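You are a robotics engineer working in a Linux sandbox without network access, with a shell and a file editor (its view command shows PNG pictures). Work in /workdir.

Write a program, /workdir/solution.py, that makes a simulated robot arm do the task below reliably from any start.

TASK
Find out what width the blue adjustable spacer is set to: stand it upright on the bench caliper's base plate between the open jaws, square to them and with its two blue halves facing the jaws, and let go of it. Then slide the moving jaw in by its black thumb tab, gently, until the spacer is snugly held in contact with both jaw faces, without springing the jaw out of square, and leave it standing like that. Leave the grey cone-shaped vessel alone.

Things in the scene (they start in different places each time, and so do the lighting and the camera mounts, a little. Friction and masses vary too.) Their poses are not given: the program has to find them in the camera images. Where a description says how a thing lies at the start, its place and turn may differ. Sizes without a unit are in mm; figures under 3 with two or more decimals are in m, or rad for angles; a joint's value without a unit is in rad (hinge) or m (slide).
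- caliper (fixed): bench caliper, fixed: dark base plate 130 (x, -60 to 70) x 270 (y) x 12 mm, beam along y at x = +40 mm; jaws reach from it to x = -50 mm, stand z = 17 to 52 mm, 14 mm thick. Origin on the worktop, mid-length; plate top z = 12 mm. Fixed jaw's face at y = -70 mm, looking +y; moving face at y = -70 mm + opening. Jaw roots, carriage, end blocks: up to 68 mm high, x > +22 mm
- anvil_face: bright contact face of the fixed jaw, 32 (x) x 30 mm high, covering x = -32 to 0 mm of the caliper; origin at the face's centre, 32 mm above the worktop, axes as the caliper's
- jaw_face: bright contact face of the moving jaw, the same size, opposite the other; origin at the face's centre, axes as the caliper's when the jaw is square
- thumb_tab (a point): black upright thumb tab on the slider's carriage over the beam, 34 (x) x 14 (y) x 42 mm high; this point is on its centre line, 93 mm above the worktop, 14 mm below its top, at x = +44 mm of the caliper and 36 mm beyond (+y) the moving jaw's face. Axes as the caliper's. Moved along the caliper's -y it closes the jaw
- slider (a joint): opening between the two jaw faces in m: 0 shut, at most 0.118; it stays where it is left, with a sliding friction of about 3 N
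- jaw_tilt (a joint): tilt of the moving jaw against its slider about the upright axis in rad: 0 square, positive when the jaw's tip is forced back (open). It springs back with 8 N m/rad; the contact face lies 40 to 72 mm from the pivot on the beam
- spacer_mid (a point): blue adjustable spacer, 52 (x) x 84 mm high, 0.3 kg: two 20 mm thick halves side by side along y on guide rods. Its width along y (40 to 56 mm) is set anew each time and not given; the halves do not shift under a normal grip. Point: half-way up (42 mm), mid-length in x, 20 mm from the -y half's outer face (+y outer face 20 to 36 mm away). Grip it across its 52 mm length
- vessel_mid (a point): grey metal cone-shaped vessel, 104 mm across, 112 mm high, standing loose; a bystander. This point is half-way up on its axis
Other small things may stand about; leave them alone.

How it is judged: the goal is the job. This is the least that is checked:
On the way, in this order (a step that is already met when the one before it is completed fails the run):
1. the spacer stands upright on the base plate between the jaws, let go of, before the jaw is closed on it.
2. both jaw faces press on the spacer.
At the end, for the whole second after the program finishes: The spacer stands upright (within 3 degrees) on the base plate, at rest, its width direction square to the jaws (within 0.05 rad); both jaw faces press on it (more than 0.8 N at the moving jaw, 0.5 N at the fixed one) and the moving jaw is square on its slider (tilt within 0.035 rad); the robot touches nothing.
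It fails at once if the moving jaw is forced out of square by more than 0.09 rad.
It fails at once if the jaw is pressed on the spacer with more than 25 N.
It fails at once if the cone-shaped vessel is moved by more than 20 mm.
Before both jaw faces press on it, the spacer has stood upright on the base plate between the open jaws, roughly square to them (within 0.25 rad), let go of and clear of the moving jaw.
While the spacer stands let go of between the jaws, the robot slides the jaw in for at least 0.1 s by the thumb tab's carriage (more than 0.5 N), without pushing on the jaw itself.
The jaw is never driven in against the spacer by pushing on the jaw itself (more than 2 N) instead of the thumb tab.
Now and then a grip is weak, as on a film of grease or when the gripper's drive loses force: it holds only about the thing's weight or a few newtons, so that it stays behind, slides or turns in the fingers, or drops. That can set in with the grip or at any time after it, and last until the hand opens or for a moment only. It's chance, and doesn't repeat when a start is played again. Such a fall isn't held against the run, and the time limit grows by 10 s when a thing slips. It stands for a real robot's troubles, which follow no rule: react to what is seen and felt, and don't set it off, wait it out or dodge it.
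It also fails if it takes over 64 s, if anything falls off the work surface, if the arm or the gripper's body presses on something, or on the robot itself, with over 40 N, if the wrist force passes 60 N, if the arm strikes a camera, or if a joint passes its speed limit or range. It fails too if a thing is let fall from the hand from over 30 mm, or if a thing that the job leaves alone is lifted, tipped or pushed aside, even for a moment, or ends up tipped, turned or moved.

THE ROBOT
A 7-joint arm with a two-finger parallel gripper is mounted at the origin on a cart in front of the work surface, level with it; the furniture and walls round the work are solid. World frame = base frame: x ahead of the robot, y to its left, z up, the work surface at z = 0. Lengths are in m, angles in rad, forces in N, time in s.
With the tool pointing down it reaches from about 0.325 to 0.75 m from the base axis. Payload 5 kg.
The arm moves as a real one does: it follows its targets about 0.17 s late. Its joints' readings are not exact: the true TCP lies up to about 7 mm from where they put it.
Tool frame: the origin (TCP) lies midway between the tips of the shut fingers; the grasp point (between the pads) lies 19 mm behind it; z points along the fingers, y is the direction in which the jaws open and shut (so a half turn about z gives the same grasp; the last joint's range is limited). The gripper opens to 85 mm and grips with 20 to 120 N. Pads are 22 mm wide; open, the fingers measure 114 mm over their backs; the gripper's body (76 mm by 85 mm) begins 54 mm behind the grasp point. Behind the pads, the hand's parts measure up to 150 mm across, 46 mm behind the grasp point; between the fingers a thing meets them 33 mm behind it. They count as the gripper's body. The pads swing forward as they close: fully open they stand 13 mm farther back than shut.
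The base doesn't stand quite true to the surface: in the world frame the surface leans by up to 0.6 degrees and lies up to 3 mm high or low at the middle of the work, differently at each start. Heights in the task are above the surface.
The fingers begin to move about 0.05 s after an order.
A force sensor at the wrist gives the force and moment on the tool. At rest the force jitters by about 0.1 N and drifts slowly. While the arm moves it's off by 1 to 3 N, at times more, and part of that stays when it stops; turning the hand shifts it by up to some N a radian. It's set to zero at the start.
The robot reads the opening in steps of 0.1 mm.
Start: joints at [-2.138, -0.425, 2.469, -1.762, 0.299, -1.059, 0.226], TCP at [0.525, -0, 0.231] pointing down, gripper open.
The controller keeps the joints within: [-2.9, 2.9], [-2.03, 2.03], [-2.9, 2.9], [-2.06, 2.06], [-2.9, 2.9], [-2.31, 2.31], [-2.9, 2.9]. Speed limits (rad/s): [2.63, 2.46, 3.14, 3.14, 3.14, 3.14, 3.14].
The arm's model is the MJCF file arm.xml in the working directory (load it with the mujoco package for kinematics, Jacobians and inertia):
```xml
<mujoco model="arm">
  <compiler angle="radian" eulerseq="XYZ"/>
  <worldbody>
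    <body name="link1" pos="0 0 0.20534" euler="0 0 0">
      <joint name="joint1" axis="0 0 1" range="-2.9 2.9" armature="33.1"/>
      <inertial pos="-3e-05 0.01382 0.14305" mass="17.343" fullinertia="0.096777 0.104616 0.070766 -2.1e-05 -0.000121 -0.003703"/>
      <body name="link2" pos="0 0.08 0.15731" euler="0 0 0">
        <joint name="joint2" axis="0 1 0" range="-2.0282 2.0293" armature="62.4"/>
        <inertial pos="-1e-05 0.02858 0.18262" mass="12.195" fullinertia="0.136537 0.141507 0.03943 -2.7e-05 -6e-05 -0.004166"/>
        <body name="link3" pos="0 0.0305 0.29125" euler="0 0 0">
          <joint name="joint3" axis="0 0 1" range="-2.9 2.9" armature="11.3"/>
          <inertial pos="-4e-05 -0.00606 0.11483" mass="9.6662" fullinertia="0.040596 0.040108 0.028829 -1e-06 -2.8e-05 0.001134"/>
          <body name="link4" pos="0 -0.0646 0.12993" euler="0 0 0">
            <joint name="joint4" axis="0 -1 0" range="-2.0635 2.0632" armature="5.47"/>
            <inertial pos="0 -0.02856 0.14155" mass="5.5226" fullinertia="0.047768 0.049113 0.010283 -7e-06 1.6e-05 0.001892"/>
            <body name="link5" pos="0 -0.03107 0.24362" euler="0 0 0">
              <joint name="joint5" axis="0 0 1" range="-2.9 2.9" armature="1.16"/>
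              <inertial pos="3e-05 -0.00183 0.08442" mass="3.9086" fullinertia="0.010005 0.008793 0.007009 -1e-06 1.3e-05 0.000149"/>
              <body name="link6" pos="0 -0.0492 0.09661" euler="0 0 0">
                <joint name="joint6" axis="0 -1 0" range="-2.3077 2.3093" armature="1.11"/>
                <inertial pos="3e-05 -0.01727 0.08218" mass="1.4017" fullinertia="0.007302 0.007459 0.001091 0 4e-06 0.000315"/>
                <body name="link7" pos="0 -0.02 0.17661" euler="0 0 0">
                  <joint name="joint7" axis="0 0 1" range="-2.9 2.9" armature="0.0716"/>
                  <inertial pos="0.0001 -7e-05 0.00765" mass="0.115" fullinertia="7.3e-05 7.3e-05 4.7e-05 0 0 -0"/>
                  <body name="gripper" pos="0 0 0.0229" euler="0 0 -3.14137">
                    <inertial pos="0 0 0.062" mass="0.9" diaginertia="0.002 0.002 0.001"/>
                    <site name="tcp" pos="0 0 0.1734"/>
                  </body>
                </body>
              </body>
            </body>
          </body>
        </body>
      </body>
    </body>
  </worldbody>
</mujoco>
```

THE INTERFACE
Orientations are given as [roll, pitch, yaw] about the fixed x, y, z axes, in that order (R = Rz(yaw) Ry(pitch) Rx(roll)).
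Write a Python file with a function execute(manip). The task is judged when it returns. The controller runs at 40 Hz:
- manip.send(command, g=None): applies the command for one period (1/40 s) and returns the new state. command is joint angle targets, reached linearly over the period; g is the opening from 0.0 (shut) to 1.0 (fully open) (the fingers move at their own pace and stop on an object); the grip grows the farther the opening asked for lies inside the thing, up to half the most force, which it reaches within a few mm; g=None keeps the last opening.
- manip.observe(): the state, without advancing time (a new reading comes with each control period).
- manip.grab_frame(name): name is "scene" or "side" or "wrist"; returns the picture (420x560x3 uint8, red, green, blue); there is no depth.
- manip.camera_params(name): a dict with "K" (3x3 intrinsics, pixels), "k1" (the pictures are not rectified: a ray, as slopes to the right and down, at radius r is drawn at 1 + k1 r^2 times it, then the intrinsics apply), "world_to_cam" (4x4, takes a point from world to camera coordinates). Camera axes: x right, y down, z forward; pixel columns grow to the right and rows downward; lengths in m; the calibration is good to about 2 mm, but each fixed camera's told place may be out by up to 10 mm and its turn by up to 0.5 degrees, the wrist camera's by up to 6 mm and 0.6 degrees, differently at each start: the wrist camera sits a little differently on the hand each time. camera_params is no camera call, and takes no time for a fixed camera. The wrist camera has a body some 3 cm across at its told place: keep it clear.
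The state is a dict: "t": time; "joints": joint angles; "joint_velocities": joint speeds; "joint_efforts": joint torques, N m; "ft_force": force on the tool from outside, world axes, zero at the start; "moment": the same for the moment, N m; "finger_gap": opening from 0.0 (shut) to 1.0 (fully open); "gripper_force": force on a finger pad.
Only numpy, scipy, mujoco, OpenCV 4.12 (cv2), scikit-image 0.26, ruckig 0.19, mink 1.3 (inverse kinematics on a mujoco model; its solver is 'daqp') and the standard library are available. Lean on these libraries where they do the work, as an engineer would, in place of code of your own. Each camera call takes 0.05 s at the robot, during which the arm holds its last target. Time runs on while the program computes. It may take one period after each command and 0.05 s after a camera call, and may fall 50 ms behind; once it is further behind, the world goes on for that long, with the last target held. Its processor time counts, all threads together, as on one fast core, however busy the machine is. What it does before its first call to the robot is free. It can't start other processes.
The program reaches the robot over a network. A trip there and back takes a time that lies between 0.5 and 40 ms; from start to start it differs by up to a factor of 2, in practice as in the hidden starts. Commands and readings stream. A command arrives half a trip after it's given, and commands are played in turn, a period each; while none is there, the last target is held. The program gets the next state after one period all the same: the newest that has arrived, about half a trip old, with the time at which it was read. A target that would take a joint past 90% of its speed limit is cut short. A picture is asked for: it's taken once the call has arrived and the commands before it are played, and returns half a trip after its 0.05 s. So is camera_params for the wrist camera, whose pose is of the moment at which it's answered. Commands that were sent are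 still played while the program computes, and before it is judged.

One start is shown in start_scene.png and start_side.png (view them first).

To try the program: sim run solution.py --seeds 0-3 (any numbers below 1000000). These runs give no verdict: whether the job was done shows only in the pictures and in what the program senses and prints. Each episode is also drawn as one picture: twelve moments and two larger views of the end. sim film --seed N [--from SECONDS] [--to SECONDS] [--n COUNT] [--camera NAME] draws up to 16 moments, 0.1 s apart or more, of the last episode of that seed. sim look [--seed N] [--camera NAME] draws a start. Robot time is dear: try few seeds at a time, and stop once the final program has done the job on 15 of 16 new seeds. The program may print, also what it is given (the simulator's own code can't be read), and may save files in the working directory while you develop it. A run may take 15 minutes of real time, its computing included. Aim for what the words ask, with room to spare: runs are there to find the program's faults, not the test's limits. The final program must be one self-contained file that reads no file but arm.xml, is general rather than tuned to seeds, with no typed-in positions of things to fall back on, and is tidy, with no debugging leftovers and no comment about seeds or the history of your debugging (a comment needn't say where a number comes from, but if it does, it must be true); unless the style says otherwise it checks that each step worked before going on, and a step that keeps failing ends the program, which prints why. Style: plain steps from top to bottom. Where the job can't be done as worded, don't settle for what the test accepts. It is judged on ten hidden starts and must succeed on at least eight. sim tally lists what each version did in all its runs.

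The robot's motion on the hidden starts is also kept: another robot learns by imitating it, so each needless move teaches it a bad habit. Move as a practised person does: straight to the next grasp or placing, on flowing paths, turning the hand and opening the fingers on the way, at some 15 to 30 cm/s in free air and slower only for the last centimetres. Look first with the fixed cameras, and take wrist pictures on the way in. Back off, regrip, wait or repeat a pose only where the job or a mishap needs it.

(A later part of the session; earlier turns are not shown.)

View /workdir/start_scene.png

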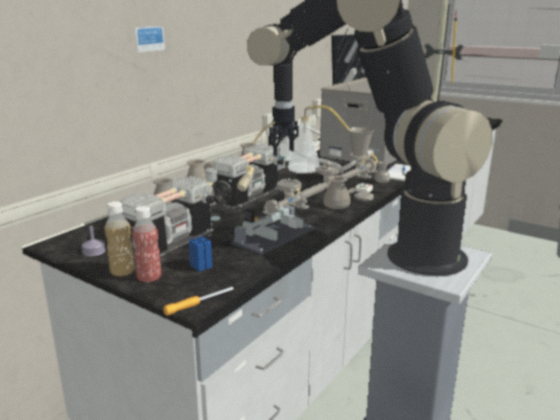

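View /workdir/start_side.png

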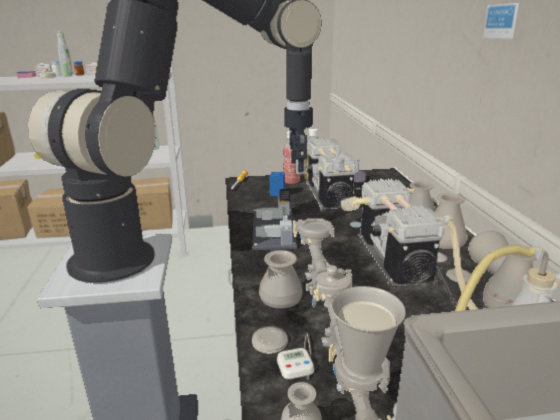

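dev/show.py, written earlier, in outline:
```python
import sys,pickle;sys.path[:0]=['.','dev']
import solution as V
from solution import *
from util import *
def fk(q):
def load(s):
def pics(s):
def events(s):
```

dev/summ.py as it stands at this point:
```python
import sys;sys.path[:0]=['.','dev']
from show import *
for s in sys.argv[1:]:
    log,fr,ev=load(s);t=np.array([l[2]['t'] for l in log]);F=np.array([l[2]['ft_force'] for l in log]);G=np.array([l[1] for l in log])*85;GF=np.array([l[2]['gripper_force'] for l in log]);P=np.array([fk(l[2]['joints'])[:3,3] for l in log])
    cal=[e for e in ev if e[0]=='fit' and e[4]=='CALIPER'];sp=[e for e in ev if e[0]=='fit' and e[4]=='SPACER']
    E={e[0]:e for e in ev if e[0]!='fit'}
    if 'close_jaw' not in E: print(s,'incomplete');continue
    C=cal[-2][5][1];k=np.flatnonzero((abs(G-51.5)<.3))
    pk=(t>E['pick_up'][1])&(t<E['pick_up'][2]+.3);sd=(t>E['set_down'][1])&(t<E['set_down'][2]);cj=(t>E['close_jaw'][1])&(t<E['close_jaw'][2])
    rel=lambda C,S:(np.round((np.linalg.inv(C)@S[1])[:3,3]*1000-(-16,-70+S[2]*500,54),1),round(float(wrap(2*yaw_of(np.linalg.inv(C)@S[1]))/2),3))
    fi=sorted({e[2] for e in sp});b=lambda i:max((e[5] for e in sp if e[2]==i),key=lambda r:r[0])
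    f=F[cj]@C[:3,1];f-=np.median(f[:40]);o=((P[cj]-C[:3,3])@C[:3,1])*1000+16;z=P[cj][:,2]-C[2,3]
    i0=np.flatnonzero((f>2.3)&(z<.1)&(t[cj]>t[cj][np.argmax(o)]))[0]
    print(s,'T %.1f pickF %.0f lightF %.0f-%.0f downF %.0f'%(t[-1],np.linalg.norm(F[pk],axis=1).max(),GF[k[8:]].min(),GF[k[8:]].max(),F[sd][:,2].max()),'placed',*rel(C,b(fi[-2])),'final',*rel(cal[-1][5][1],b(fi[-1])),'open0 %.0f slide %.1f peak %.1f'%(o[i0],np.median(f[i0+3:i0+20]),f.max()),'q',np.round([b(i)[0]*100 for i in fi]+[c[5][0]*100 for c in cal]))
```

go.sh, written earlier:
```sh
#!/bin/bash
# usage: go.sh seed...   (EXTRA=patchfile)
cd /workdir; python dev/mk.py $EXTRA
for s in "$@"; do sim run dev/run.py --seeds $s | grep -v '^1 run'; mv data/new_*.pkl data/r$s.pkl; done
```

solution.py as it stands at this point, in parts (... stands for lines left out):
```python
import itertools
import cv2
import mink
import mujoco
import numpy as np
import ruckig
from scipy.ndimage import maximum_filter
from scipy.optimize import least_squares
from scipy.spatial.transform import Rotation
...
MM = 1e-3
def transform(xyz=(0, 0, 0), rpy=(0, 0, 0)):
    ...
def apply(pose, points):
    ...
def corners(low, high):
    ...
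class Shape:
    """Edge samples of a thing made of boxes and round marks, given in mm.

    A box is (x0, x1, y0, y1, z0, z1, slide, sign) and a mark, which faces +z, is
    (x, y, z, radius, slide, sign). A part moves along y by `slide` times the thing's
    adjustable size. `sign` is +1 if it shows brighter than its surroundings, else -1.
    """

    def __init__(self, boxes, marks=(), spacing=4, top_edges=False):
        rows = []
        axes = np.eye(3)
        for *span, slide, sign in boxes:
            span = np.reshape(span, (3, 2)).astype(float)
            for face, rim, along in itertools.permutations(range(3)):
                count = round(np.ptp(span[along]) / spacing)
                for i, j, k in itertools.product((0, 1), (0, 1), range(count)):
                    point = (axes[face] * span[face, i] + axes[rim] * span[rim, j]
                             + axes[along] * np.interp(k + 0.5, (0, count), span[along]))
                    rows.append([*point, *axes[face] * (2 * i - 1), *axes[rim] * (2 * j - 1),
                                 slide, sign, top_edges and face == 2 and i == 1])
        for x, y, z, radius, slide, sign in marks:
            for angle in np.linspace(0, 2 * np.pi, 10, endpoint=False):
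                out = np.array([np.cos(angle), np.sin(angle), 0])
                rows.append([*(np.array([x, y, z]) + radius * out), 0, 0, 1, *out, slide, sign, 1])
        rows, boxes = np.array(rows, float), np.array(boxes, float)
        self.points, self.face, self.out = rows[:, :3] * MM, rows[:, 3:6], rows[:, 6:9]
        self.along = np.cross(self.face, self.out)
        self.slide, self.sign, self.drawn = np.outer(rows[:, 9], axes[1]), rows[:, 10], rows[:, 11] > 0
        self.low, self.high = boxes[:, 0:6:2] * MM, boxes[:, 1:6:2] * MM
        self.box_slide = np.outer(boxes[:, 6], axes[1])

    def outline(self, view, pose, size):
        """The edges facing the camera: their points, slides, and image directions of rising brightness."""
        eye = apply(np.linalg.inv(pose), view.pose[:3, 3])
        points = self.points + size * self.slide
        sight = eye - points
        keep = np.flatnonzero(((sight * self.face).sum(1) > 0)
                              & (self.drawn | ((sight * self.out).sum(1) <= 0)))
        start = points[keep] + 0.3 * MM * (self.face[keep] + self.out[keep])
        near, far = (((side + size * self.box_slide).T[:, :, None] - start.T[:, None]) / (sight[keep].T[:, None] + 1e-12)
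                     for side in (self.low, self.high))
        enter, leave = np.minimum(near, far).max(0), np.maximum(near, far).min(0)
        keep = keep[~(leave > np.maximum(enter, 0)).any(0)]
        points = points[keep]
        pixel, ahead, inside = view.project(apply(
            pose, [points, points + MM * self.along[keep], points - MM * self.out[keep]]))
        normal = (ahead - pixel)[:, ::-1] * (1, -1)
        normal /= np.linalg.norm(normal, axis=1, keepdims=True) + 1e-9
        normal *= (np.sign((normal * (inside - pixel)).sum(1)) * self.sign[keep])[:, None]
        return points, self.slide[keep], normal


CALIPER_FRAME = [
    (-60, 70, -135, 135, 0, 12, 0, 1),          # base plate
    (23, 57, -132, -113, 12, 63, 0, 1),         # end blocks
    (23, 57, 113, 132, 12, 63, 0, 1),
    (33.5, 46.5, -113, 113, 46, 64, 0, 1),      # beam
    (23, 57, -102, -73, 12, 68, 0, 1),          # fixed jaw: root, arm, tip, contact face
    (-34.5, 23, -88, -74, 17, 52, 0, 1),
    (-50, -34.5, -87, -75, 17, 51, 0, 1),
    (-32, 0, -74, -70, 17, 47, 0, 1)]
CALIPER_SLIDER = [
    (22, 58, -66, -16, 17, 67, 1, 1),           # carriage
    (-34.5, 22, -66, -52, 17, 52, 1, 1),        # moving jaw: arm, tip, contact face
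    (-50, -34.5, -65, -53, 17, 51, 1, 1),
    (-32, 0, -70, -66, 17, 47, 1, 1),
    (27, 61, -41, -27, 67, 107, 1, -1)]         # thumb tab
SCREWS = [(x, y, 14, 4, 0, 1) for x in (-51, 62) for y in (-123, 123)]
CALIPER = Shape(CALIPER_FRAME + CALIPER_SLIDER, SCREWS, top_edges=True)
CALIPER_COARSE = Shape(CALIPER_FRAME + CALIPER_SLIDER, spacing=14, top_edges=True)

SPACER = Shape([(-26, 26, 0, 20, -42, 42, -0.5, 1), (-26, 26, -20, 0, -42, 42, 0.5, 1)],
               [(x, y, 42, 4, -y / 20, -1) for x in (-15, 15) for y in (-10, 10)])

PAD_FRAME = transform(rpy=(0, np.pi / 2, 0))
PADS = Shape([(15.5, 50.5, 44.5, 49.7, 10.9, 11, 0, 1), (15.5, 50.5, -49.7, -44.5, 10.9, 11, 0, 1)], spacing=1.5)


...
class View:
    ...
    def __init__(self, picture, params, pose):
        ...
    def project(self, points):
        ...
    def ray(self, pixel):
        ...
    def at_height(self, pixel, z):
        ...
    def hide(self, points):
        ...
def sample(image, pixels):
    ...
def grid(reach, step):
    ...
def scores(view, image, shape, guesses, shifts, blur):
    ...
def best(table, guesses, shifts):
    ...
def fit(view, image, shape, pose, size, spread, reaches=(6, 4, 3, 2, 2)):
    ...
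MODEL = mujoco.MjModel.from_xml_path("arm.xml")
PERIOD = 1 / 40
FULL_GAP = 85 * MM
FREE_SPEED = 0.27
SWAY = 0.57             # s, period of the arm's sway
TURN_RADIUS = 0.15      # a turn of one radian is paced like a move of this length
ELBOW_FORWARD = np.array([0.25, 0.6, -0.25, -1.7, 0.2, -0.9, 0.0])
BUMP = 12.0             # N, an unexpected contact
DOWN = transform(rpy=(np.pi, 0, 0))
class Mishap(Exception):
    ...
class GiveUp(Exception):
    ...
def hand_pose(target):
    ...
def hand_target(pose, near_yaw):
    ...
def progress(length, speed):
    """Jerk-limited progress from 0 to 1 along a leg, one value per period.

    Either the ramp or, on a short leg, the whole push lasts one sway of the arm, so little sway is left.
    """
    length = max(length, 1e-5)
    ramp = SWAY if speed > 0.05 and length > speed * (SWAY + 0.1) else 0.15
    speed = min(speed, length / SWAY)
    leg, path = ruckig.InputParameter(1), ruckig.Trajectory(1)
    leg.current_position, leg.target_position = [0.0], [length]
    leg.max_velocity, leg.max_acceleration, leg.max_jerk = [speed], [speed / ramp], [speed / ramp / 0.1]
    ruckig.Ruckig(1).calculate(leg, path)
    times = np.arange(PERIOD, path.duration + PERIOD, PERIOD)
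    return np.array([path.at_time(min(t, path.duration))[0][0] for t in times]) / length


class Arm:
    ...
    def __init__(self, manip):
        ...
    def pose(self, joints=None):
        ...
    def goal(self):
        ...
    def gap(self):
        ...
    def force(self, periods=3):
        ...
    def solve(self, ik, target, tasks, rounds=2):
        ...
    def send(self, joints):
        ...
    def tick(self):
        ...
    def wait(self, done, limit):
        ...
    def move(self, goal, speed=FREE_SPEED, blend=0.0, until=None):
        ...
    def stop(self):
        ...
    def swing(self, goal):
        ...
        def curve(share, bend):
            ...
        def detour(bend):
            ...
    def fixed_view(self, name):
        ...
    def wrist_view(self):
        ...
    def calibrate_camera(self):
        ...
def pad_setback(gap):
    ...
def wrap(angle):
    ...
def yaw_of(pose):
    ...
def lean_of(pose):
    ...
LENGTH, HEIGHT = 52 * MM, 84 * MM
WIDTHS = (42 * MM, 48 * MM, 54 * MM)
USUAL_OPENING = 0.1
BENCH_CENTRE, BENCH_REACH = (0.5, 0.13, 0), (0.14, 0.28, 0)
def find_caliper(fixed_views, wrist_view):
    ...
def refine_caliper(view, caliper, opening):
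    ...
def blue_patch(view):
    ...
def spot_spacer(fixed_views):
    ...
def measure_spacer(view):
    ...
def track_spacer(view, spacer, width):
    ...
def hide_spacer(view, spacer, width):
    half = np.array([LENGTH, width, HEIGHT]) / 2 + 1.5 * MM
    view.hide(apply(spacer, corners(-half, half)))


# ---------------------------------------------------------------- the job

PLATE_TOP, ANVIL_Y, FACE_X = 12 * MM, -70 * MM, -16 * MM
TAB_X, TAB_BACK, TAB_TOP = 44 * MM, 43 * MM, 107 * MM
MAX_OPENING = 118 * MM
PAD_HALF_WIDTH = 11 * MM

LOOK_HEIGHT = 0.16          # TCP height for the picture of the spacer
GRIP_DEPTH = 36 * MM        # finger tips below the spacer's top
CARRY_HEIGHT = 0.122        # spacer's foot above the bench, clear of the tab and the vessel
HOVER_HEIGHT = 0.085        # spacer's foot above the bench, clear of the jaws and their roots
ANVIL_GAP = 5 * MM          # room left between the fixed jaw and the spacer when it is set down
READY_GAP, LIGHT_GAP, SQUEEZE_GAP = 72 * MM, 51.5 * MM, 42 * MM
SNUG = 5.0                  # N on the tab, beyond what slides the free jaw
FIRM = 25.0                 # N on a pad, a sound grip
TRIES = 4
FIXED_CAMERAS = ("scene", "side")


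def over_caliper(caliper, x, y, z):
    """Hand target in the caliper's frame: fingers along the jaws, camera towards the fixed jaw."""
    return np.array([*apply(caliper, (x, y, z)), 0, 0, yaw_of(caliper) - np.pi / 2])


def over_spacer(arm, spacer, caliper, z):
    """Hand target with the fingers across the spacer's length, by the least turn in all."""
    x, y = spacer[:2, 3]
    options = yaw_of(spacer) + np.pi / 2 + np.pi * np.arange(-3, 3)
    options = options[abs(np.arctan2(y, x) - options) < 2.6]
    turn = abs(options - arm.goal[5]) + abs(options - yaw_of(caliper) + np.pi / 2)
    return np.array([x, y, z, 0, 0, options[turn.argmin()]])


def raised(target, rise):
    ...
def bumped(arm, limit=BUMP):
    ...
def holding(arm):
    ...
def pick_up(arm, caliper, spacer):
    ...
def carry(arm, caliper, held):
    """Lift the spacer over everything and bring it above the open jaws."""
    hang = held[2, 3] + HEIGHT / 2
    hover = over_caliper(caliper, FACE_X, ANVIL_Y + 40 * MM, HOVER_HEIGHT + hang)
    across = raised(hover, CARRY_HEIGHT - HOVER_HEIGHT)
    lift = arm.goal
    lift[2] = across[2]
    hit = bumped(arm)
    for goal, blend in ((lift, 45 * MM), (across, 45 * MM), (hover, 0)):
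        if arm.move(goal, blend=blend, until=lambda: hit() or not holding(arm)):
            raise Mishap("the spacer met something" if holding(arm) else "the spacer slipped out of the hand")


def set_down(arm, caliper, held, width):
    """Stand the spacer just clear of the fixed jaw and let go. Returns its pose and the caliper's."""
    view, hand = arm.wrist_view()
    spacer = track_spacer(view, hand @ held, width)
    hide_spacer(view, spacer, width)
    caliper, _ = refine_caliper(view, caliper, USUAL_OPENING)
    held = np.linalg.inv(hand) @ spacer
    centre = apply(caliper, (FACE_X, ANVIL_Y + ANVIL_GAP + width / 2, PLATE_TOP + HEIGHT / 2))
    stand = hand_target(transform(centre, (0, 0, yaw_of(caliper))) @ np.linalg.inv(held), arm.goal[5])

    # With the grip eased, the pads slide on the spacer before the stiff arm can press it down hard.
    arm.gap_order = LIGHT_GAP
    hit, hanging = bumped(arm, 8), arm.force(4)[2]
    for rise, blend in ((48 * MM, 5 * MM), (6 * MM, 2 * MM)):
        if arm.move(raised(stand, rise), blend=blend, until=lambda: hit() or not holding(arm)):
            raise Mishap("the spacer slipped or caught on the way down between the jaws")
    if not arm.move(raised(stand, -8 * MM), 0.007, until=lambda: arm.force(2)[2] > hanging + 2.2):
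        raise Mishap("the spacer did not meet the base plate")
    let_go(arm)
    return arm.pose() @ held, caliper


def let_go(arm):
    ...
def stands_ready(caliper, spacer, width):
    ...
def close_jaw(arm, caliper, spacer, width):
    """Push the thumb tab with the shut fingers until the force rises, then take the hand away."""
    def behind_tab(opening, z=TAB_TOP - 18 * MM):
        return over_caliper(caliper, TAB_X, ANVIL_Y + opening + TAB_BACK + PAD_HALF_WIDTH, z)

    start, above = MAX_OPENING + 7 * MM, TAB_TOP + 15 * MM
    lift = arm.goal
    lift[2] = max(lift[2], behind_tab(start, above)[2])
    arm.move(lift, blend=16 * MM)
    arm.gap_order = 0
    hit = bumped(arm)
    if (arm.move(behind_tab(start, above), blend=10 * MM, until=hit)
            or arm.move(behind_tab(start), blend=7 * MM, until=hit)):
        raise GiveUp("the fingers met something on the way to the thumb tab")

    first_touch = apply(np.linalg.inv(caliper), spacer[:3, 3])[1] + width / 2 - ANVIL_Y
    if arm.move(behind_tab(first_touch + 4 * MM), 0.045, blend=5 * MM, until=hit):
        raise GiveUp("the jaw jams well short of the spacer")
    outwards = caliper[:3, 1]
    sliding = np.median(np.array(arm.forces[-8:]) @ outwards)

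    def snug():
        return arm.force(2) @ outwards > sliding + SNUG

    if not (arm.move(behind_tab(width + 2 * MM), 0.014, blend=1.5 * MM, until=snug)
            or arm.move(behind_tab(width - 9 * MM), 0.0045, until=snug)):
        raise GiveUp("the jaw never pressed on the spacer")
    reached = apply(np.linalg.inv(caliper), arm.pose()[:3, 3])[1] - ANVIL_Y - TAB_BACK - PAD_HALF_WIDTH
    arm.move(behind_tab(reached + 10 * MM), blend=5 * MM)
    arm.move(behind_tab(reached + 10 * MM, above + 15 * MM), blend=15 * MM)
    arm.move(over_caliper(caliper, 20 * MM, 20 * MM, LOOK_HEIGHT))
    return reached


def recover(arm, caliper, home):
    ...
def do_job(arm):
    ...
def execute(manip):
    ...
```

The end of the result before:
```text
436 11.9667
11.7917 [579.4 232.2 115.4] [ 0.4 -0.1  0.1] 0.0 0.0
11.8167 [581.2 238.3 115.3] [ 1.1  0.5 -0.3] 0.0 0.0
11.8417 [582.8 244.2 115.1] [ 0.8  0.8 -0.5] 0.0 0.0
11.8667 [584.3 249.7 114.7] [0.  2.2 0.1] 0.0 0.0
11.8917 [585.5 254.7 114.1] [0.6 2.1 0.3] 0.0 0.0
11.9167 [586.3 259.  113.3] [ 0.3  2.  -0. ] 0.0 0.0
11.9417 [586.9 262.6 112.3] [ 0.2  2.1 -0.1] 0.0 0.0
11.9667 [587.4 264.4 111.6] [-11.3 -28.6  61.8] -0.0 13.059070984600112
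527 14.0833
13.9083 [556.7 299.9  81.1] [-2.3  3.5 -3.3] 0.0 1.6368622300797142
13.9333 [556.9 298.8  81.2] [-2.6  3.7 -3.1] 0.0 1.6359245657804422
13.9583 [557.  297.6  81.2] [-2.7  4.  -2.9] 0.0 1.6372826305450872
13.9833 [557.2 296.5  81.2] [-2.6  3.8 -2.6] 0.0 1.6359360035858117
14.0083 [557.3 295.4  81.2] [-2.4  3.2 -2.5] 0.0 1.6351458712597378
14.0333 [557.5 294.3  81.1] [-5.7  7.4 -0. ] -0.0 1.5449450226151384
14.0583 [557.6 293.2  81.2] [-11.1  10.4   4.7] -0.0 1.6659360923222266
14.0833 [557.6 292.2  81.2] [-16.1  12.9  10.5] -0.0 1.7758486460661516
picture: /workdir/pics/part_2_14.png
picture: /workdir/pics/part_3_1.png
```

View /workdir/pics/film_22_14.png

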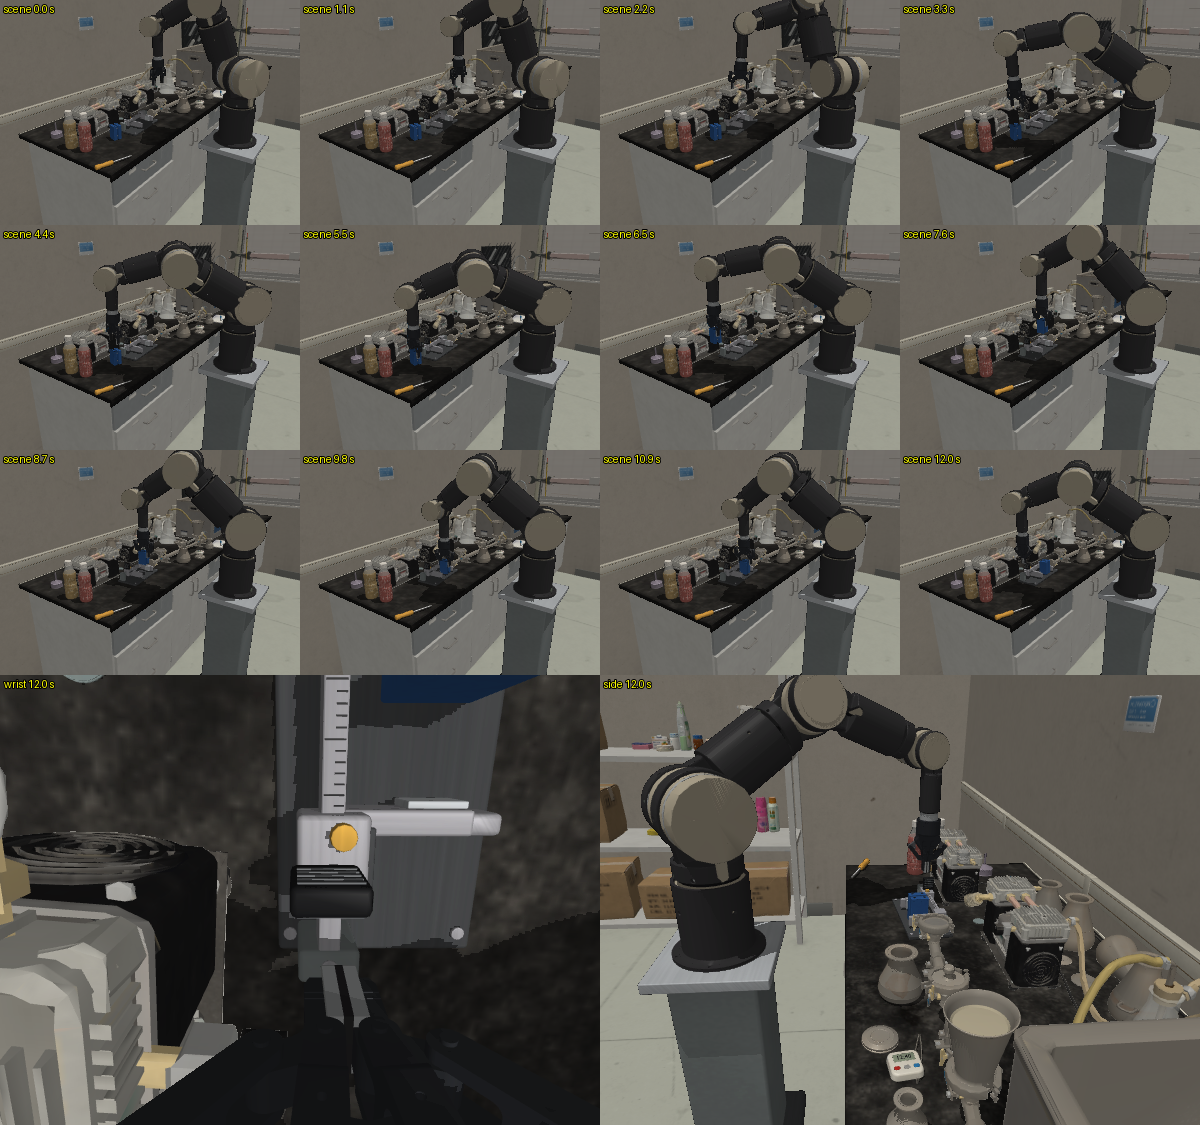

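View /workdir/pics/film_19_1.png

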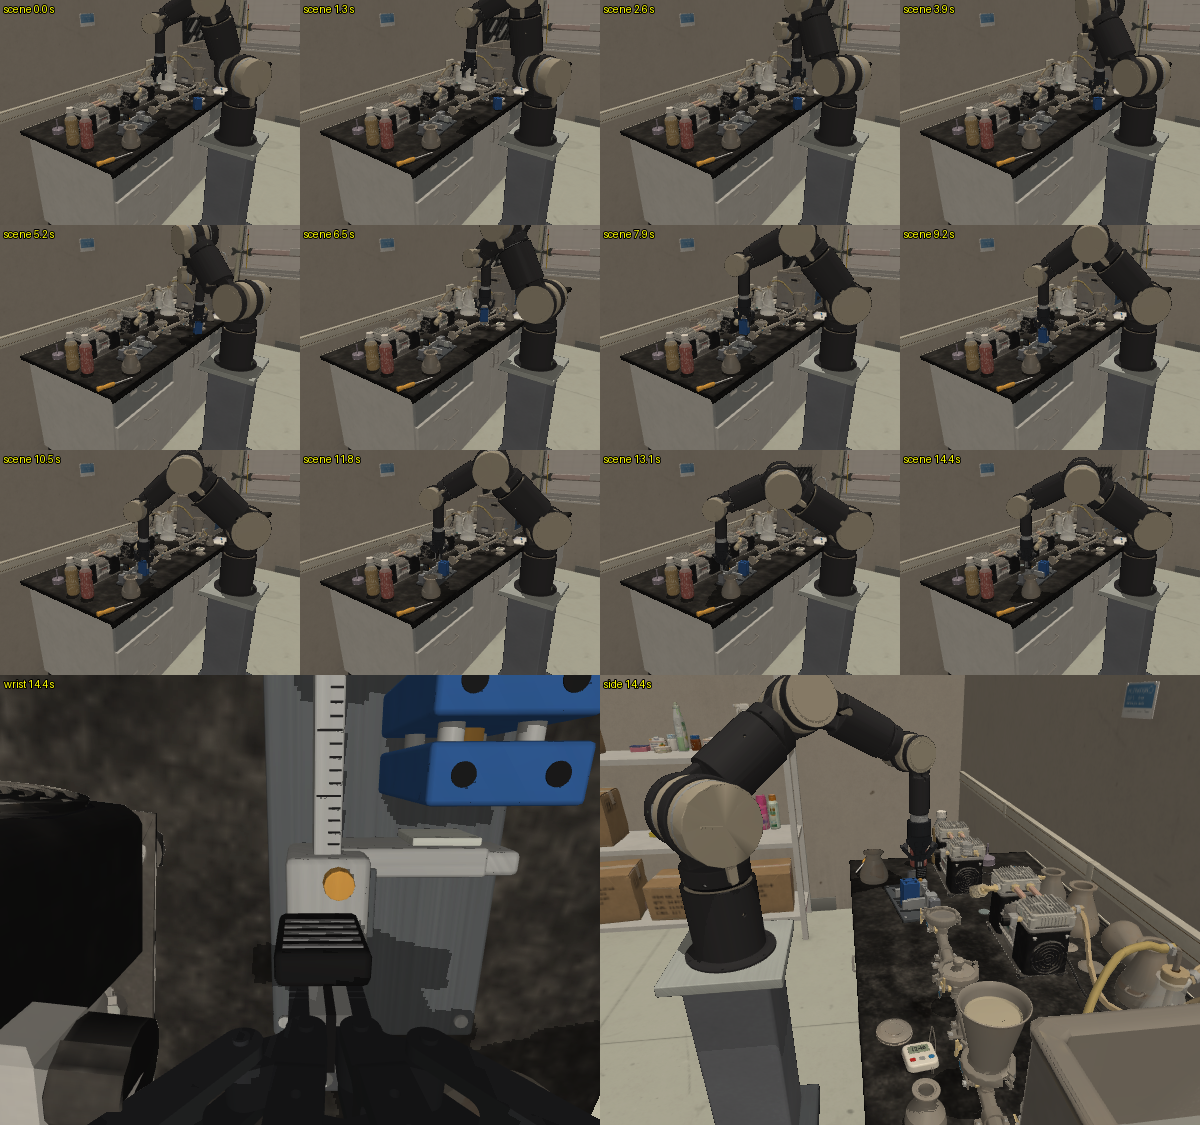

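```bash
cd /workdir; cat > dev/pump.py <<'E'
import sys;sys.path[:0]=['.','dev']
from show import *
out=[];VS={}
for s in (14,10,59,1,0):
    log,fr,ev=load(s)
    for i,(n,im,st) in enumerate(fr):
        es=[e for e in ev if e[0]=='fit' and e[2]==i and e[4]!='PADS']
        if es:
            VS[s,i]=View(im,WP,es[0][3]);img=(255*(cv2.undistort(im,WP['K'],np.array([WP['k1'],0,0,0]))[...,::-1]/255.)**.7).astype(np.uint8)
            cv2.putText(img,'%s %d'%(s,i),(5,20),0,.6,(0,255,255))
            if (s,i) in [(14,4),(14,5),(14,6),(10,4),(59,5),(59,7),(1,5),(0,7),(59,6)]: out.append(img)
if __name__=='__main__': tile(out,3,'a.png')
E
python dev/pump.py
```

View /workdir/a.png

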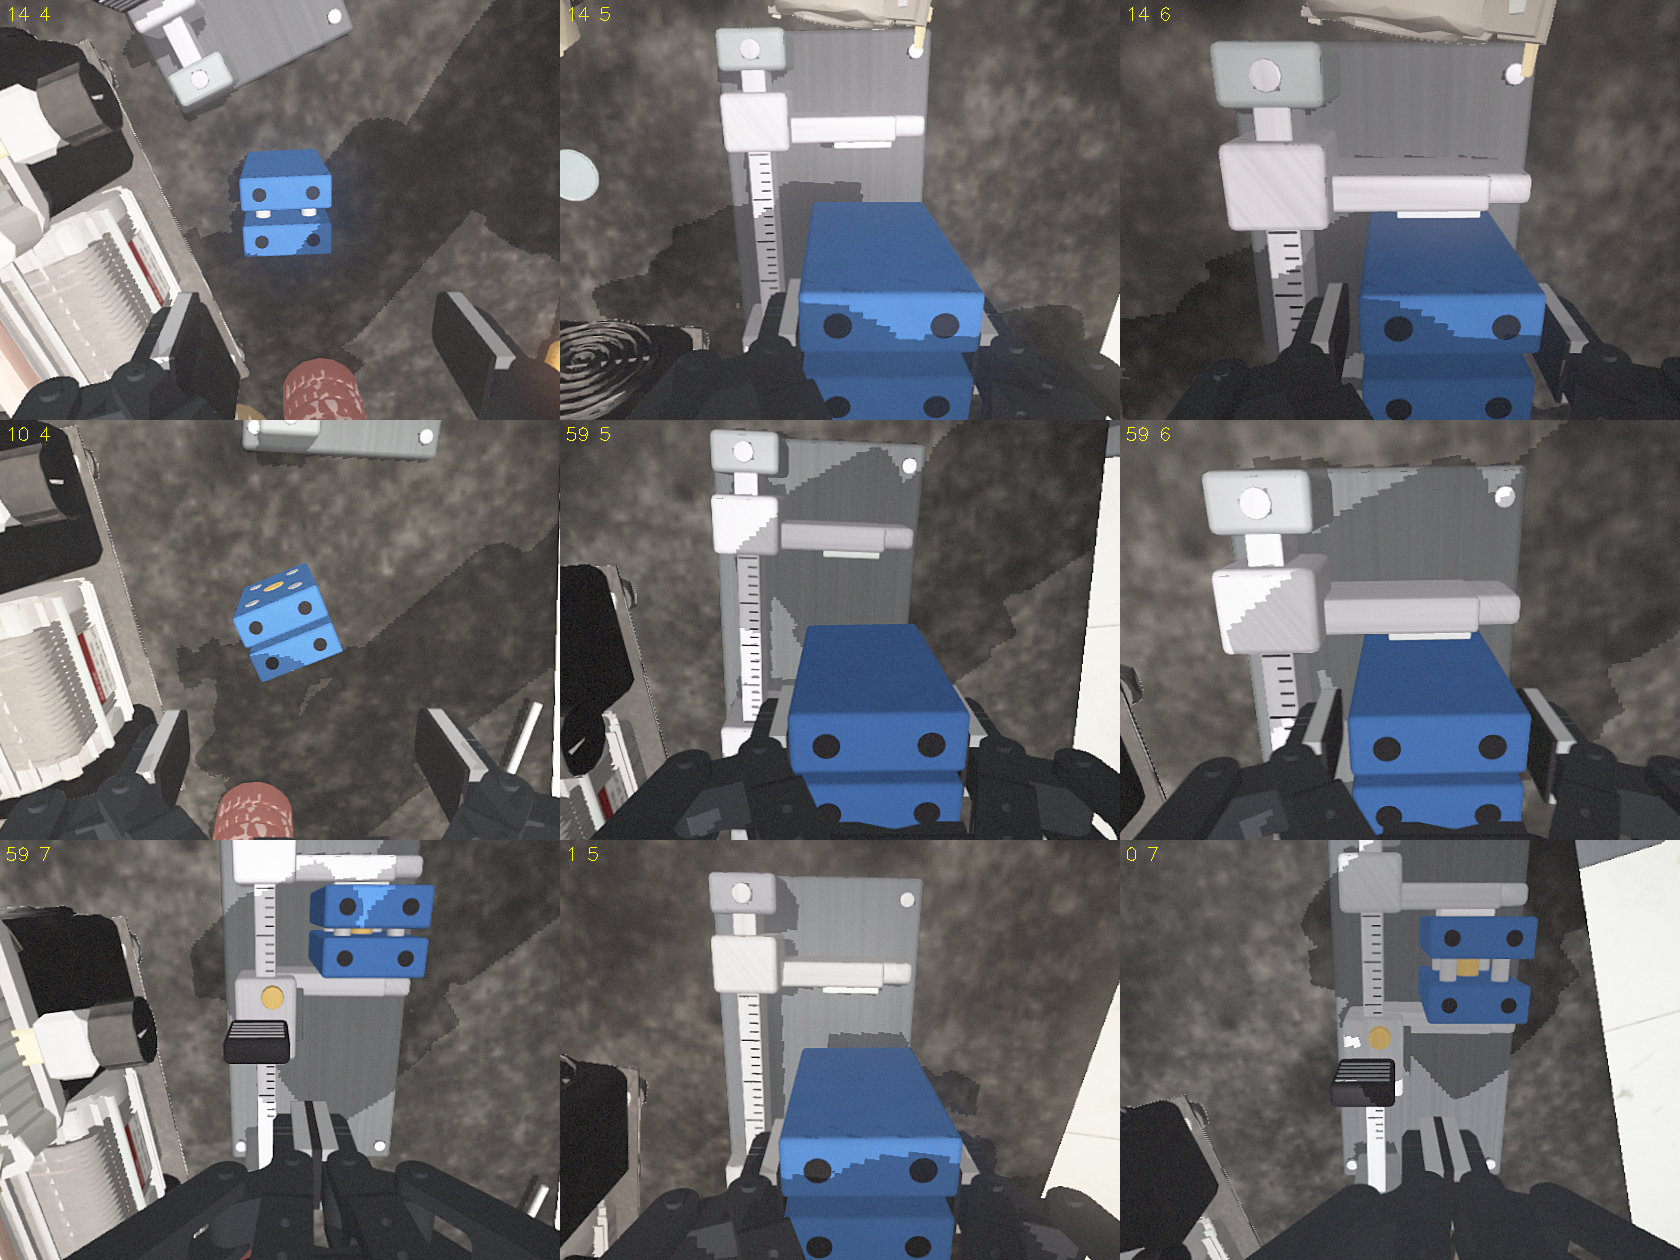

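```bash
cd /workdir; cat > dev/pump2.py <<'E'
import sys;sys.path[:0]=['.','dev']
from pump import *
def tri(L):
    o=least_squares(lambda X:np.concatenate([v.project(X)-u for v,u in L]),[.6,.3,.1]);return o.x*1000,o.fun
print('knob mark',tri([(VS[14,4],(99,97)),(VS[10,4],(56,61)),(VS[59,7],(142,191)),(VS[59,5],(16,324))]))
print('knob/white join top',tri([(VS[14,4],(45,122)),(VS[59,7],(88,205))]))
print('head corner',tri([(VS[14,4],(48,232)),(VS[59,7],(62,262))]))
print('base corner',tri([(VS[14,4],(88,42)),(VS[10,4],(68,3)),(VS[59,7],(127,68)),(VS[59,5],(55,145))]))
print('label',tri([(VS[14,4],(146,268)),(VS[10,4],(92,234)),(VS[59,7],(133,356))]))
# draw a world grid at z=0.15 & marker into the fixed views
d=pickle.load(open('data/s14.pkl','rb'));ims=[]
for c,(x0,y0) in (('scene',(80,130)),('side',(250,100))):
    v=View(*d[c],np.linalg.inv(d[c][1]['world_to_cam']));im=cv2.undistort(d[c][0],v.K,np.array([d[c][1]['k1'],0,0,0]))[y0:y0+150,x0:x0+200,::-1]
    im=cv2.resize(im,None,fx=5,fy=5,interpolation=cv2.INTER_CUBIC)
    for x in (.6,.65,.7):
        for z in (.15,.2):
            for y in np.arange(-.1,.56,.05):
                u=(v.project(np.array([x,y,z]))-(x0,y0)+.5)*5;cv2.circle(im,tuple(u.astype(int)),2,{.6:(0,0,255),.65:(0,255,0),.7:(255,0,0)}[x],-1 if z<.17 else 2)
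    ims.append(im)
tile(ims,2,'a.png')
E
python dev/pump2.py
```

View /workdir/a.png

```text
knob mark (array([607.1, 281.3, 149.9]), array([-3.2, -0.5,  6.5,  0.6, -1.3, -0. , -2.3,  0.2]))
knob/white join top (array([626.6, 283.5, 153.5]), array([ 0.2, -0.1, -0.2,  0.1]))
head corner (array([682. , 329.5,  97.9]), array([ 5.2, -3.6, -5.8,  2.5]))
base corner (array([651.3, 234.2,  17.2]), array([-1.3, -3.6,  7. , -0. , -4.1,  5.6, -2.5, -2.2]))
label (array([617.4, 346.4, 157. ]), array([-3.5,  1.1, -8.7,  6.5, 13.2, -6.8]))
```

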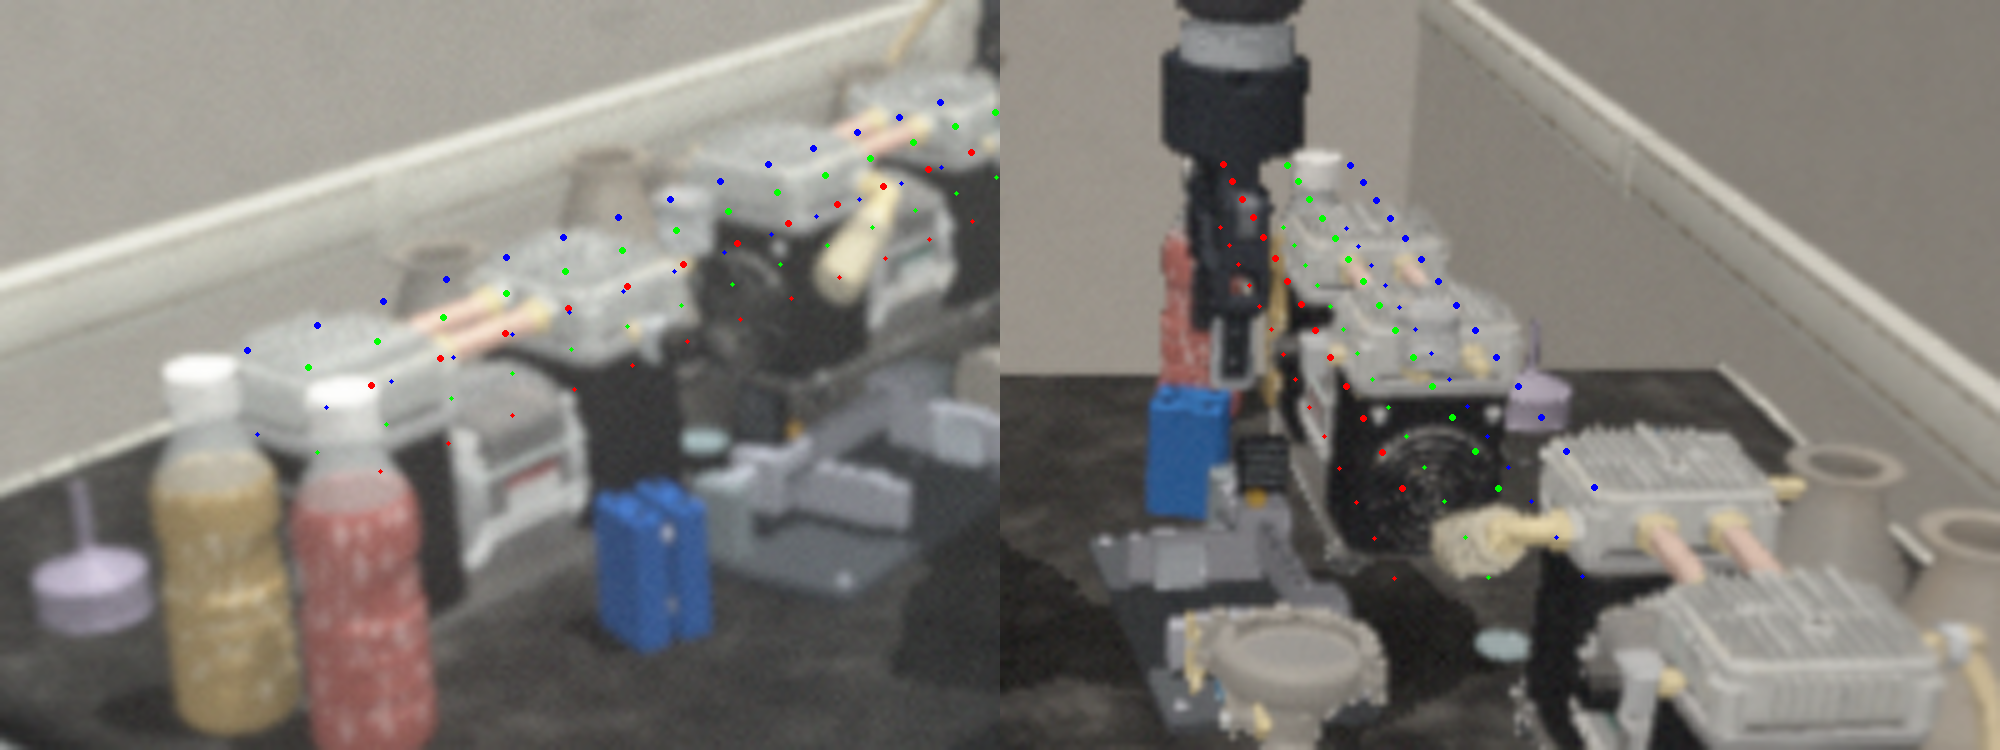

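```bash
cd /workdir; cat > dev/cal.py <<'E'
import sys;sys.path[:0]=['.','dev']
from show import *
import copy
D={s:load(s) for s in (0,2,10,59,14,1,3)}
def run(fs,hx=15,hr=4,sh=0):
    p=copy.deepcopy(WP);p['K'][0,0]*=fs;p['K'][1,1]*=fs;p['k1']*=fs**2
    S=Shape([(-26+sh, 26-sh, sh, 20-sh, -42+sh, 42-sh, -0.5, 1), (-26+sh, 26-sh, -20+sh, -sh, -42+sh, 42-sh, 0.5, 1)],[(x, y, 42, hr, -y / 20, -1) for x in (-hx, hx) for y in (-10, 10)])
    R=[]
    for s,(log,fr,ev) in D.items():
        fi=sorted({e[2] for e in ev if e[0]=='fit' and e[4]=='SPACER'});o={}
        for k,i in enumerate(fi):
            for nm in ('SPACER','CALIPER'):
                c=[e for e in ev if e[0]=='fit' and e[2]==i and e[4]==nm]
                if not c: continue
                e=max(c,key=lambda e:e[5][0]);v=View(fr[i][1],p,e[3])
                if nm=='SPACER': o[k,0]=fit(v,v.blue,S,e[5][1],e[5][2],[.005]*3+[.02,.02,.05,.002],(8,6,4,3,2,2))
                else:
                    hide_spacer(v,*o[k,0][1:]);v.clear[290:]=0;o[k,1]=fit(v,v.grey,CALIPER,e[5][1],e[5][2],[.005]*3+[.004,.004,.04,.003],(8,6,4,3,2,2))
        rel=lambda C,S:(np.linalg.inv(C[1])@S[1])[:3,3]*1000-(-16,-70+S[2]*500,54)
        if (3,0) in o: R.append(np.r_[rel(o[1,1],o[2,0]),rel(o[3,1],o[3,0]),(o[3,1][1]-o[1,1][1])[:3,3]*1000,[(o[k,0][2]-o[3,1][2])*1000 for k in range(4)],[o[k][0]*100 for k in sorted(o)]])
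    print(fs,hx,hr,sh,np.mean(R,0))
for fs in (1,.99,.98,.97): run(fs)
for hx in (14.5,14.75,15.25): run(1,hx)
for hr in (3.6,3.8,4.2): run(1,15,hr)
for sh in (.2,.4,.6): run(1,15,4,sh)
E
OMP_NUM_THREADS=1 python dev/cal.py
```

```text
1 15 4 0 [ 0.1  5.1  3.1 -1.1  0.8 -1.  -0.5 -1.  -0.9 -1.1 -1.  -1.2 -0.8 95.2 76.4 70.  65.5 86.8 68.7]
0.99 15 4 0 [ 0.1  5.3  1.9 -1.1  0.7 -1.6 -0.5 -0.9 -0.8 -0.9 -0.8 -1.  -0.6 95.2 76.4 68.9 64.7 87.1 66.5]
0.98 15 4 0 [ 0.2  5.6  0.8 -1.2  0.7 -2.  -0.4 -1.  -0.8 -0.9 -0.8 -1.  -0.6 95.2 76.8 67.9 64.6 86.8 65.3]
0.97 15 4 0 [ 0.1  5.8 -0.3 -1.3  0.7 -1.9 -0.3 -1.1 -1.4 -1.  -0.9 -1.  -0.7 95.4 76.8 65.7 64.2 86.9 64.8]
1 14.5 4 0 [ 0.2  5.1  3.1 -1.1  0.8 -1.3 -0.5 -1.  -0.9 -1.1 -1.  -1.1 -0.8 86.2 67.  70.  55.3 80.1 68.6]
1 14.75 4 0 [ 0.2  5.1  3.1 -1.1  0.8 -1.1 -0.5 -1.  -0.9 -1.1 -1.1 -1.2 -0.8 91.5 70.8 70.  61.3 83.  68.6]
1 15.25 4 0 [ 0.1  5.1  3.  -1.1  0.7 -1.  -0.5 -1.  -0.9 -1.1 -1.  -1.2 -0.8 97.8 81.  70.  70.3 91.2 68.7]
1 15 3.6 0 [ 0.1  5.   2.7 -1.1  0.8 -1.4 -0.5 -1.  -0.8 -1.1 -0.9 -1.1 -0.8 90.1 73.9 70.  61.  82.5 68.7]
1 15 3.8 0 [ 0.1  5.1  2.9 -1.1  0.8 -1.1 -0.5 -1.  -0.9 -1.1 -1.  -1.3 -0.8 93.1 72.9 70.  61.7 84.5 68.7]
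1 15 4.2 0 [ 0.1  5.1  3.1 -1.1  0.8 -1.  -0.5 -1.  -0.9 -1.1 -0.9 -1.1 -0.8 96.  76.8 70.  65.2 87.7 68.7]
1 15 4 0.2 [ 0.2  4.4  4.  -0.5  0.6  1.5 -0.5 -1.  -0.8 -1.2 -1.2 -1.4 -1.  98.1 81.1 69.9 69.9 90.4 68.3]
1 15 4 0.4 [ 0.3  3.8  4.8  0.   0.6  3.9 -0.5 -1.  -0.8 -1.4 -1.4 -1.5 -1.3 98.5 84.3 69.9 72.5 91.2 68.6]
1 15 4 0.6 [ 0.4  3.1  5.6  0.5  0.5  5.9 -0.5 -1.  -0.9 -1.6 -1.6 -1.6 -1.5 98.4 90.9 70.  79.2 90.7 68.6]
```

```bash
cd /workdir; cat >> dev/cal.py <<'E'
E
python - <<'E'
s=open('dev/cal.py').read()
s=s[:s.index('for fs in')]
s=s.replace("def run(fs,hx=15,hr=4,sh=0):","def run(fs,hx=15,hr=4,sh=0,ps=0,cs=0,hy=10):\n    B=np.array(CALIPER_FRAME+CALIPER_SLIDER,float);B[0,:4]+=ps*np.array([1,-1,1,-1]);B[1:,:4]+=cs*np.array([1,-1,1,-1]);CALIPER=Shape(B,SCREWS,top_edges=True)")
s=s.replace("-y / 20, -1) for x in (-hx, hx) for y in (-10, 10)","-np.sign(y)/2, -1) for x in (-hx, hx) for y in (-hy, hy)").replace("print(fs,hx,hr,sh,","print(fs,hx,hr,sh,ps,cs,")
s+='''
for hx in (15.3,15.6,15.9,16.2):
    for sh in (0,.3): run(1,hx,4,sh)
for ps in (0,.5,1,1.5):
    for cs in (0,.3,.6): run(1,15.6,4,.2,ps,cs)
'''
open('dev/cal.py','w').write(s)
E
OMP_NUM_THREADS=1 python dev/cal.py
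```

```text
1 15.3 4 0 0 0 [ 0.1  5.1  3.  -1.1  0.7 -1.  -0.5 -1.  -0.9 -1.  -1.  -1.2 -0.8 98.4 81.6 70.  71.1 91.2 68.7]
1 15.3 4 0.3 0 0 [ 0.2  4.1  4.1 -0.3  0.6  2.3 -0.5 -1.  -0.8 -1.2 -1.2 -1.2 -1.1 98.4 83.7 69.9 71.2 91.2 68.6]
1 15.6 4 0 0 0 [ 0.1  5.1  2.8 -1.1  0.7 -1.5 -0.5 -1.  -0.9 -1.  -0.9 -1.1 -0.7 98.8 81.5 70.  68.7 91.2 68.7]
1 15.6 4 0.3 0 0 [ 0.3  4.1  4.  -0.4  0.6  1.5 -0.5 -1.  -0.8 -1.2 -1.2 -1.1 -1.  98.1 78.3 69.9 64.5 91.2 68.5]
1 15.9 4 0 0 0 [ 0.1  5.1  2.8 -1.2  0.7 -2.1 -0.5 -1.  -0.8 -0.9 -0.9 -1.  -0.6 96.1 74.6 70.  62.2 90.7 68.7]
1 15.9 4 0.3 0 0 [ 0.3  4.1  3.9 -0.4  0.6  1.2 -0.5 -1.  -0.9 -1.2 -1.2 -1.1 -1.  95.1 73.4 69.9 61.  88.6 68.6]
1 16.2 4 0 0 0 [ 0.1  5.1  2.7 -1.2  0.7 -2.5 -0.5 -1.  -0.8 -0.9 -0.8 -1.  -0.5 93.2 69.5 70.  57.3 88.5 68.7]
1 16.2 4 0.3 0 0 [ 0.3  4.1  3.9 -0.5  0.6  1.1 -0.5 -1.  -0.8 -1.1 -1.1 -1.1 -0.9 91.6 72.8 69.9 60.  85.1 68.4]
1 15.6 4 0.2 0 0 [ 0.2  4.5  3.6 -0.6  0.7  0.5 -0.5 -1.  -0.9 -1.1 -1.1 -1.2 -0.9 98.4 80.1 70.  65.5 91.4 68.6]
1 15.6 4 0.2 0 0.3 [ 0.2  4.6  3.3 -0.5  0.6 -0.4 -0.4 -0.9 -0.3 -1.  -1.  -1.1 -0.8 98.4 80.1 72.8 65.5 91.4 76.6]
1 15.6 4 0.2 0 0.6 [ 0.3  4.8  3.1 -0.4  0.7 -1.1 -0.3 -1.   0.2 -0.9 -0.8 -0.9 -0.7 98.4 80.1 70.8 65.5 91.4 75.9]
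1 15.6 4 0.2 0.5 0 [ 0.4  4.6  2.3 -0.8  0.6 -1.2 -0.1 -0.9 -0.5 -0.7 -0.7 -0.8 -0.5 98.4 80.1 65.  65.5 91.4 63.3]
1 15.6 4 0.2 0.5 0.3 [ 0.5  4.8  2.1 -0.5  0.5 -1.9 -0.  -0.7  0.  -0.6 -0.6 -0.7 -0.4 98.4 80.1 69.9 65.5 91.4 74.8]
1 15.6 4 0.2 0.5 0.6 [ 0.6  4.9  1.7 -0.4  0.6 -2.6  0.1 -0.7  0.3 -0.5 -0.4 -0.5 -0.3 98.4 80.1 71.3 65.5 91.4 75.7]
1 15.6 4 0.2 1 0 [ 0.6  4.7  1.  -0.9  0.5 -2.3  0.3 -0.8 -0.7 -0.5 -0.4 -0.5 -0.3 98.4 80.1 56.3 65.5 91.4 60.1]
1 15.6 4 0.2 1 0.3 [ 0.7  4.9  1.  -0.6  0.5 -3.3  0.4 -0.6  0.4 -0.3 -0.2 -0.4 -0.1 98.4 80.1 65.8 65.5 91.4 70.9]
1 15.6 4 0.2 1 0.6 [ 0.9  5.1  0.5 -0.5  0.5 -4.1  0.5 -0.5  0.6 -0.2 -0.2 -0.3 -0.  98.4 80.1 66.4 65.5 91.4 74.2]
1 15.6 4 0.2 1.5 0 [ 0.8  4.8  0.7 -1.   0.6 -2.5  0.6 -0.9 -0.7 -0.5 -0.4 -0.5 -0.3 98.4 80.1 53.  65.5 91.4 55. ]
1 15.6 4 0.2 1.5 0.3 [ 1.   5.   0.3 -0.7  0.4 -4.3  0.8 -0.6  0.7  0.   0.1 -0.   0.2 98.4 80.1 60.  65.5 91.4 64.8]
1 15.6 4 0.2 1.5 0.6 [ 1.1  5.2 -0.4 -0.5  0.4 -5.4  0.9 -0.4  1.1  0.1  0.2  0.1  0.3 98.4 80.1 63.2 65.5 91.4 68.7]
```

```bash
cd /workdir; python - <<'E'
s=open('solution.py').read()
def R(a,b,n=1):
    global s
    assert s.count(a)>=1,a
    s=s.replace(a,b)
R("spacing=4, top_edges=False):","spacing=4, top_edges=False, inset=0.0):")
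R("span = np.reshape(span, (3, 2)).astype(float)","span = np.reshape(span, (3, 2)) + inset * np.array([(1, -1), (1, -1), (0, 0)])")
R("        rows, boxes = np.array(rows, float), np.array(boxes, float)\n","        rows, boxes = np.array(rows, float), np.array(boxes, float)\n        boxes[:, :4] += inset * np.array([1, -1, 1, -1])\n")
R("SCREWS, top_edges=True)","SCREWS, top_edges=True, inset=0.45)")
R("for x in (-15, 15) for y","for x in (-15.4, 15.4) for y")
R("""    ramp = SWAY if speed > 0.05 and length > speed * (SWAY + 0.1) else 0.15
    speed = min(speed, length / SWAY)
""","""    long_leg = speed > 0.05 and length > speed * (SWAY + 0.1)
    speed = min(speed, length / SWAY)
    ramp = SWAY if long_leg else max(0.15, speed / 0.8)
""")
R("SNUG = 5.0 ","CROWDED_X = 0.60            # farther out than this, apparatus stands higher than the hand's knuckles\nSNUG = 5.0 ")
R('''def over_caliper(caliper, x, y, z):''','''def over_caliper(caliper, x, y, z, lean=0.0):''')
R("(x, y, z)), 0, 0, yaw_of(caliper)","(x, y, z)), lean, 0, yaw_of(caliper)")
R("""    return np.array([x, y, z, 0, 0, options[turn.argmin()]])""","""    camera_in_crowd = x + arm.mount[0, 3] * np.cos(options) > CROWDED_X + 15 * MM
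    return np.array([x, y, z, 0, 0, options[(turn + 10 * camera_in_crowd).argmin()]])""")
R("    lift[2] = across[2]\n","    lift[0], lift[2] = min(lift[0], CROWDED_X - 60 * MM), across[2]\n")
R("""    def behind_tab(opening, z=TAB_TOP - 18 * MM):
        return over_caliper(caliper, TAB_X, ANVIL_Y + opening + TAB_BACK + PAD_HALF_WIDTH, z)
""","""    # The farther out the tab is, the more the hand leans back, away from the apparatus behind the caliper.
    room = CROWDED_X - apply(caliper, [(PUSH_X, 0.03, 0), (PUSH_X, 0.11, 0)])[:, 0].max()
    lean = np.interp(room, (35 * MM, 80 * MM), (0.52, 0))

    def behind_tab(opening, z=TAB_TOP - 20 * MM):
        return over_caliper(caliper, PUSH_X, ANVIL_Y + opening + TAB_BACK + PAD_HALF_WIDTH, z, lean)
""")
R("TAB_X, TAB_BACK, TAB_TOP = 44 * MM","PUSH_X, TAB_BACK, TAB_TOP = 38 * MM")
R("51.5 * MM","51.6 * MM");R("(6 * MM, 2 * MM)","(5.5 * MM, 2 * MM)");R("-8 * MM), 0.007","-6 * MM), 0.005")
open('solution.py','w').write(s)
E
sed -i 's/abs(G-51.5)/abs(G-51.6)/' dev/summ.py
dev/go.sh 1 14 16; python dev/summ.py 1 14 16
```

```text
seed 1: ran (20.45 s, 0.62 s of it while the program computed)
  peaks (forces smoothed over 0.04 s; joint_speed as a share of its limit): {'wrist_N': 17.3, 'joint_speed': 0.63}
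  printed:
    0.047629981774072044 0.04495652979160801 0.047874227749539214 True
seed 1 drawn, picture: /workdir/pics/film_24_1.png
seed 14: ran (19.07 s, 0.83 s of it while the program computed)
  peaks (forces smoothed over 0.04 s; joint_speed as a share of its limit): {'wrist_N': 8.11, 'joint_speed': 0.84}
  printed:
    Stopped: the jaw never pressed on the spacer.
seed 14 drawn, picture: /workdir/pics/film_25_14.png
seed 16: ran (19.63 s, 0.76 s of it while the program computed)
  peaks (forces smoothed over 0.04 s; joint_speed as a share of its limit): {'wrist_N': 10.51, 'joint_speed': 0.76}
  printed:
    0.04256011279682093 0.04047485252865328 0.043260173318294216 True
seed 16 drawn, picture: /workdir/pics/film_26_16.png
1 T 19.0 pickF 5 lightF 11-13 downF 22 placed [0.2 5.2 1.2] 0.001 final [-1.1  0.7 -4. ] -0.009 open0 97 slide 3.9 peak 9.8 q [98. 88. 75. 89. 70. 74.]
14 incomplete
16 T 18.2 pickF 5 lightF 12-12 downF 13 placed [0.1 5.1 2.2] -0.002 final [-1.6  0.7 -3.5] -0.011 open0 102 slide 3.2 peak 9.3 q [97. 83. 74. 95. 72. 78.]
```

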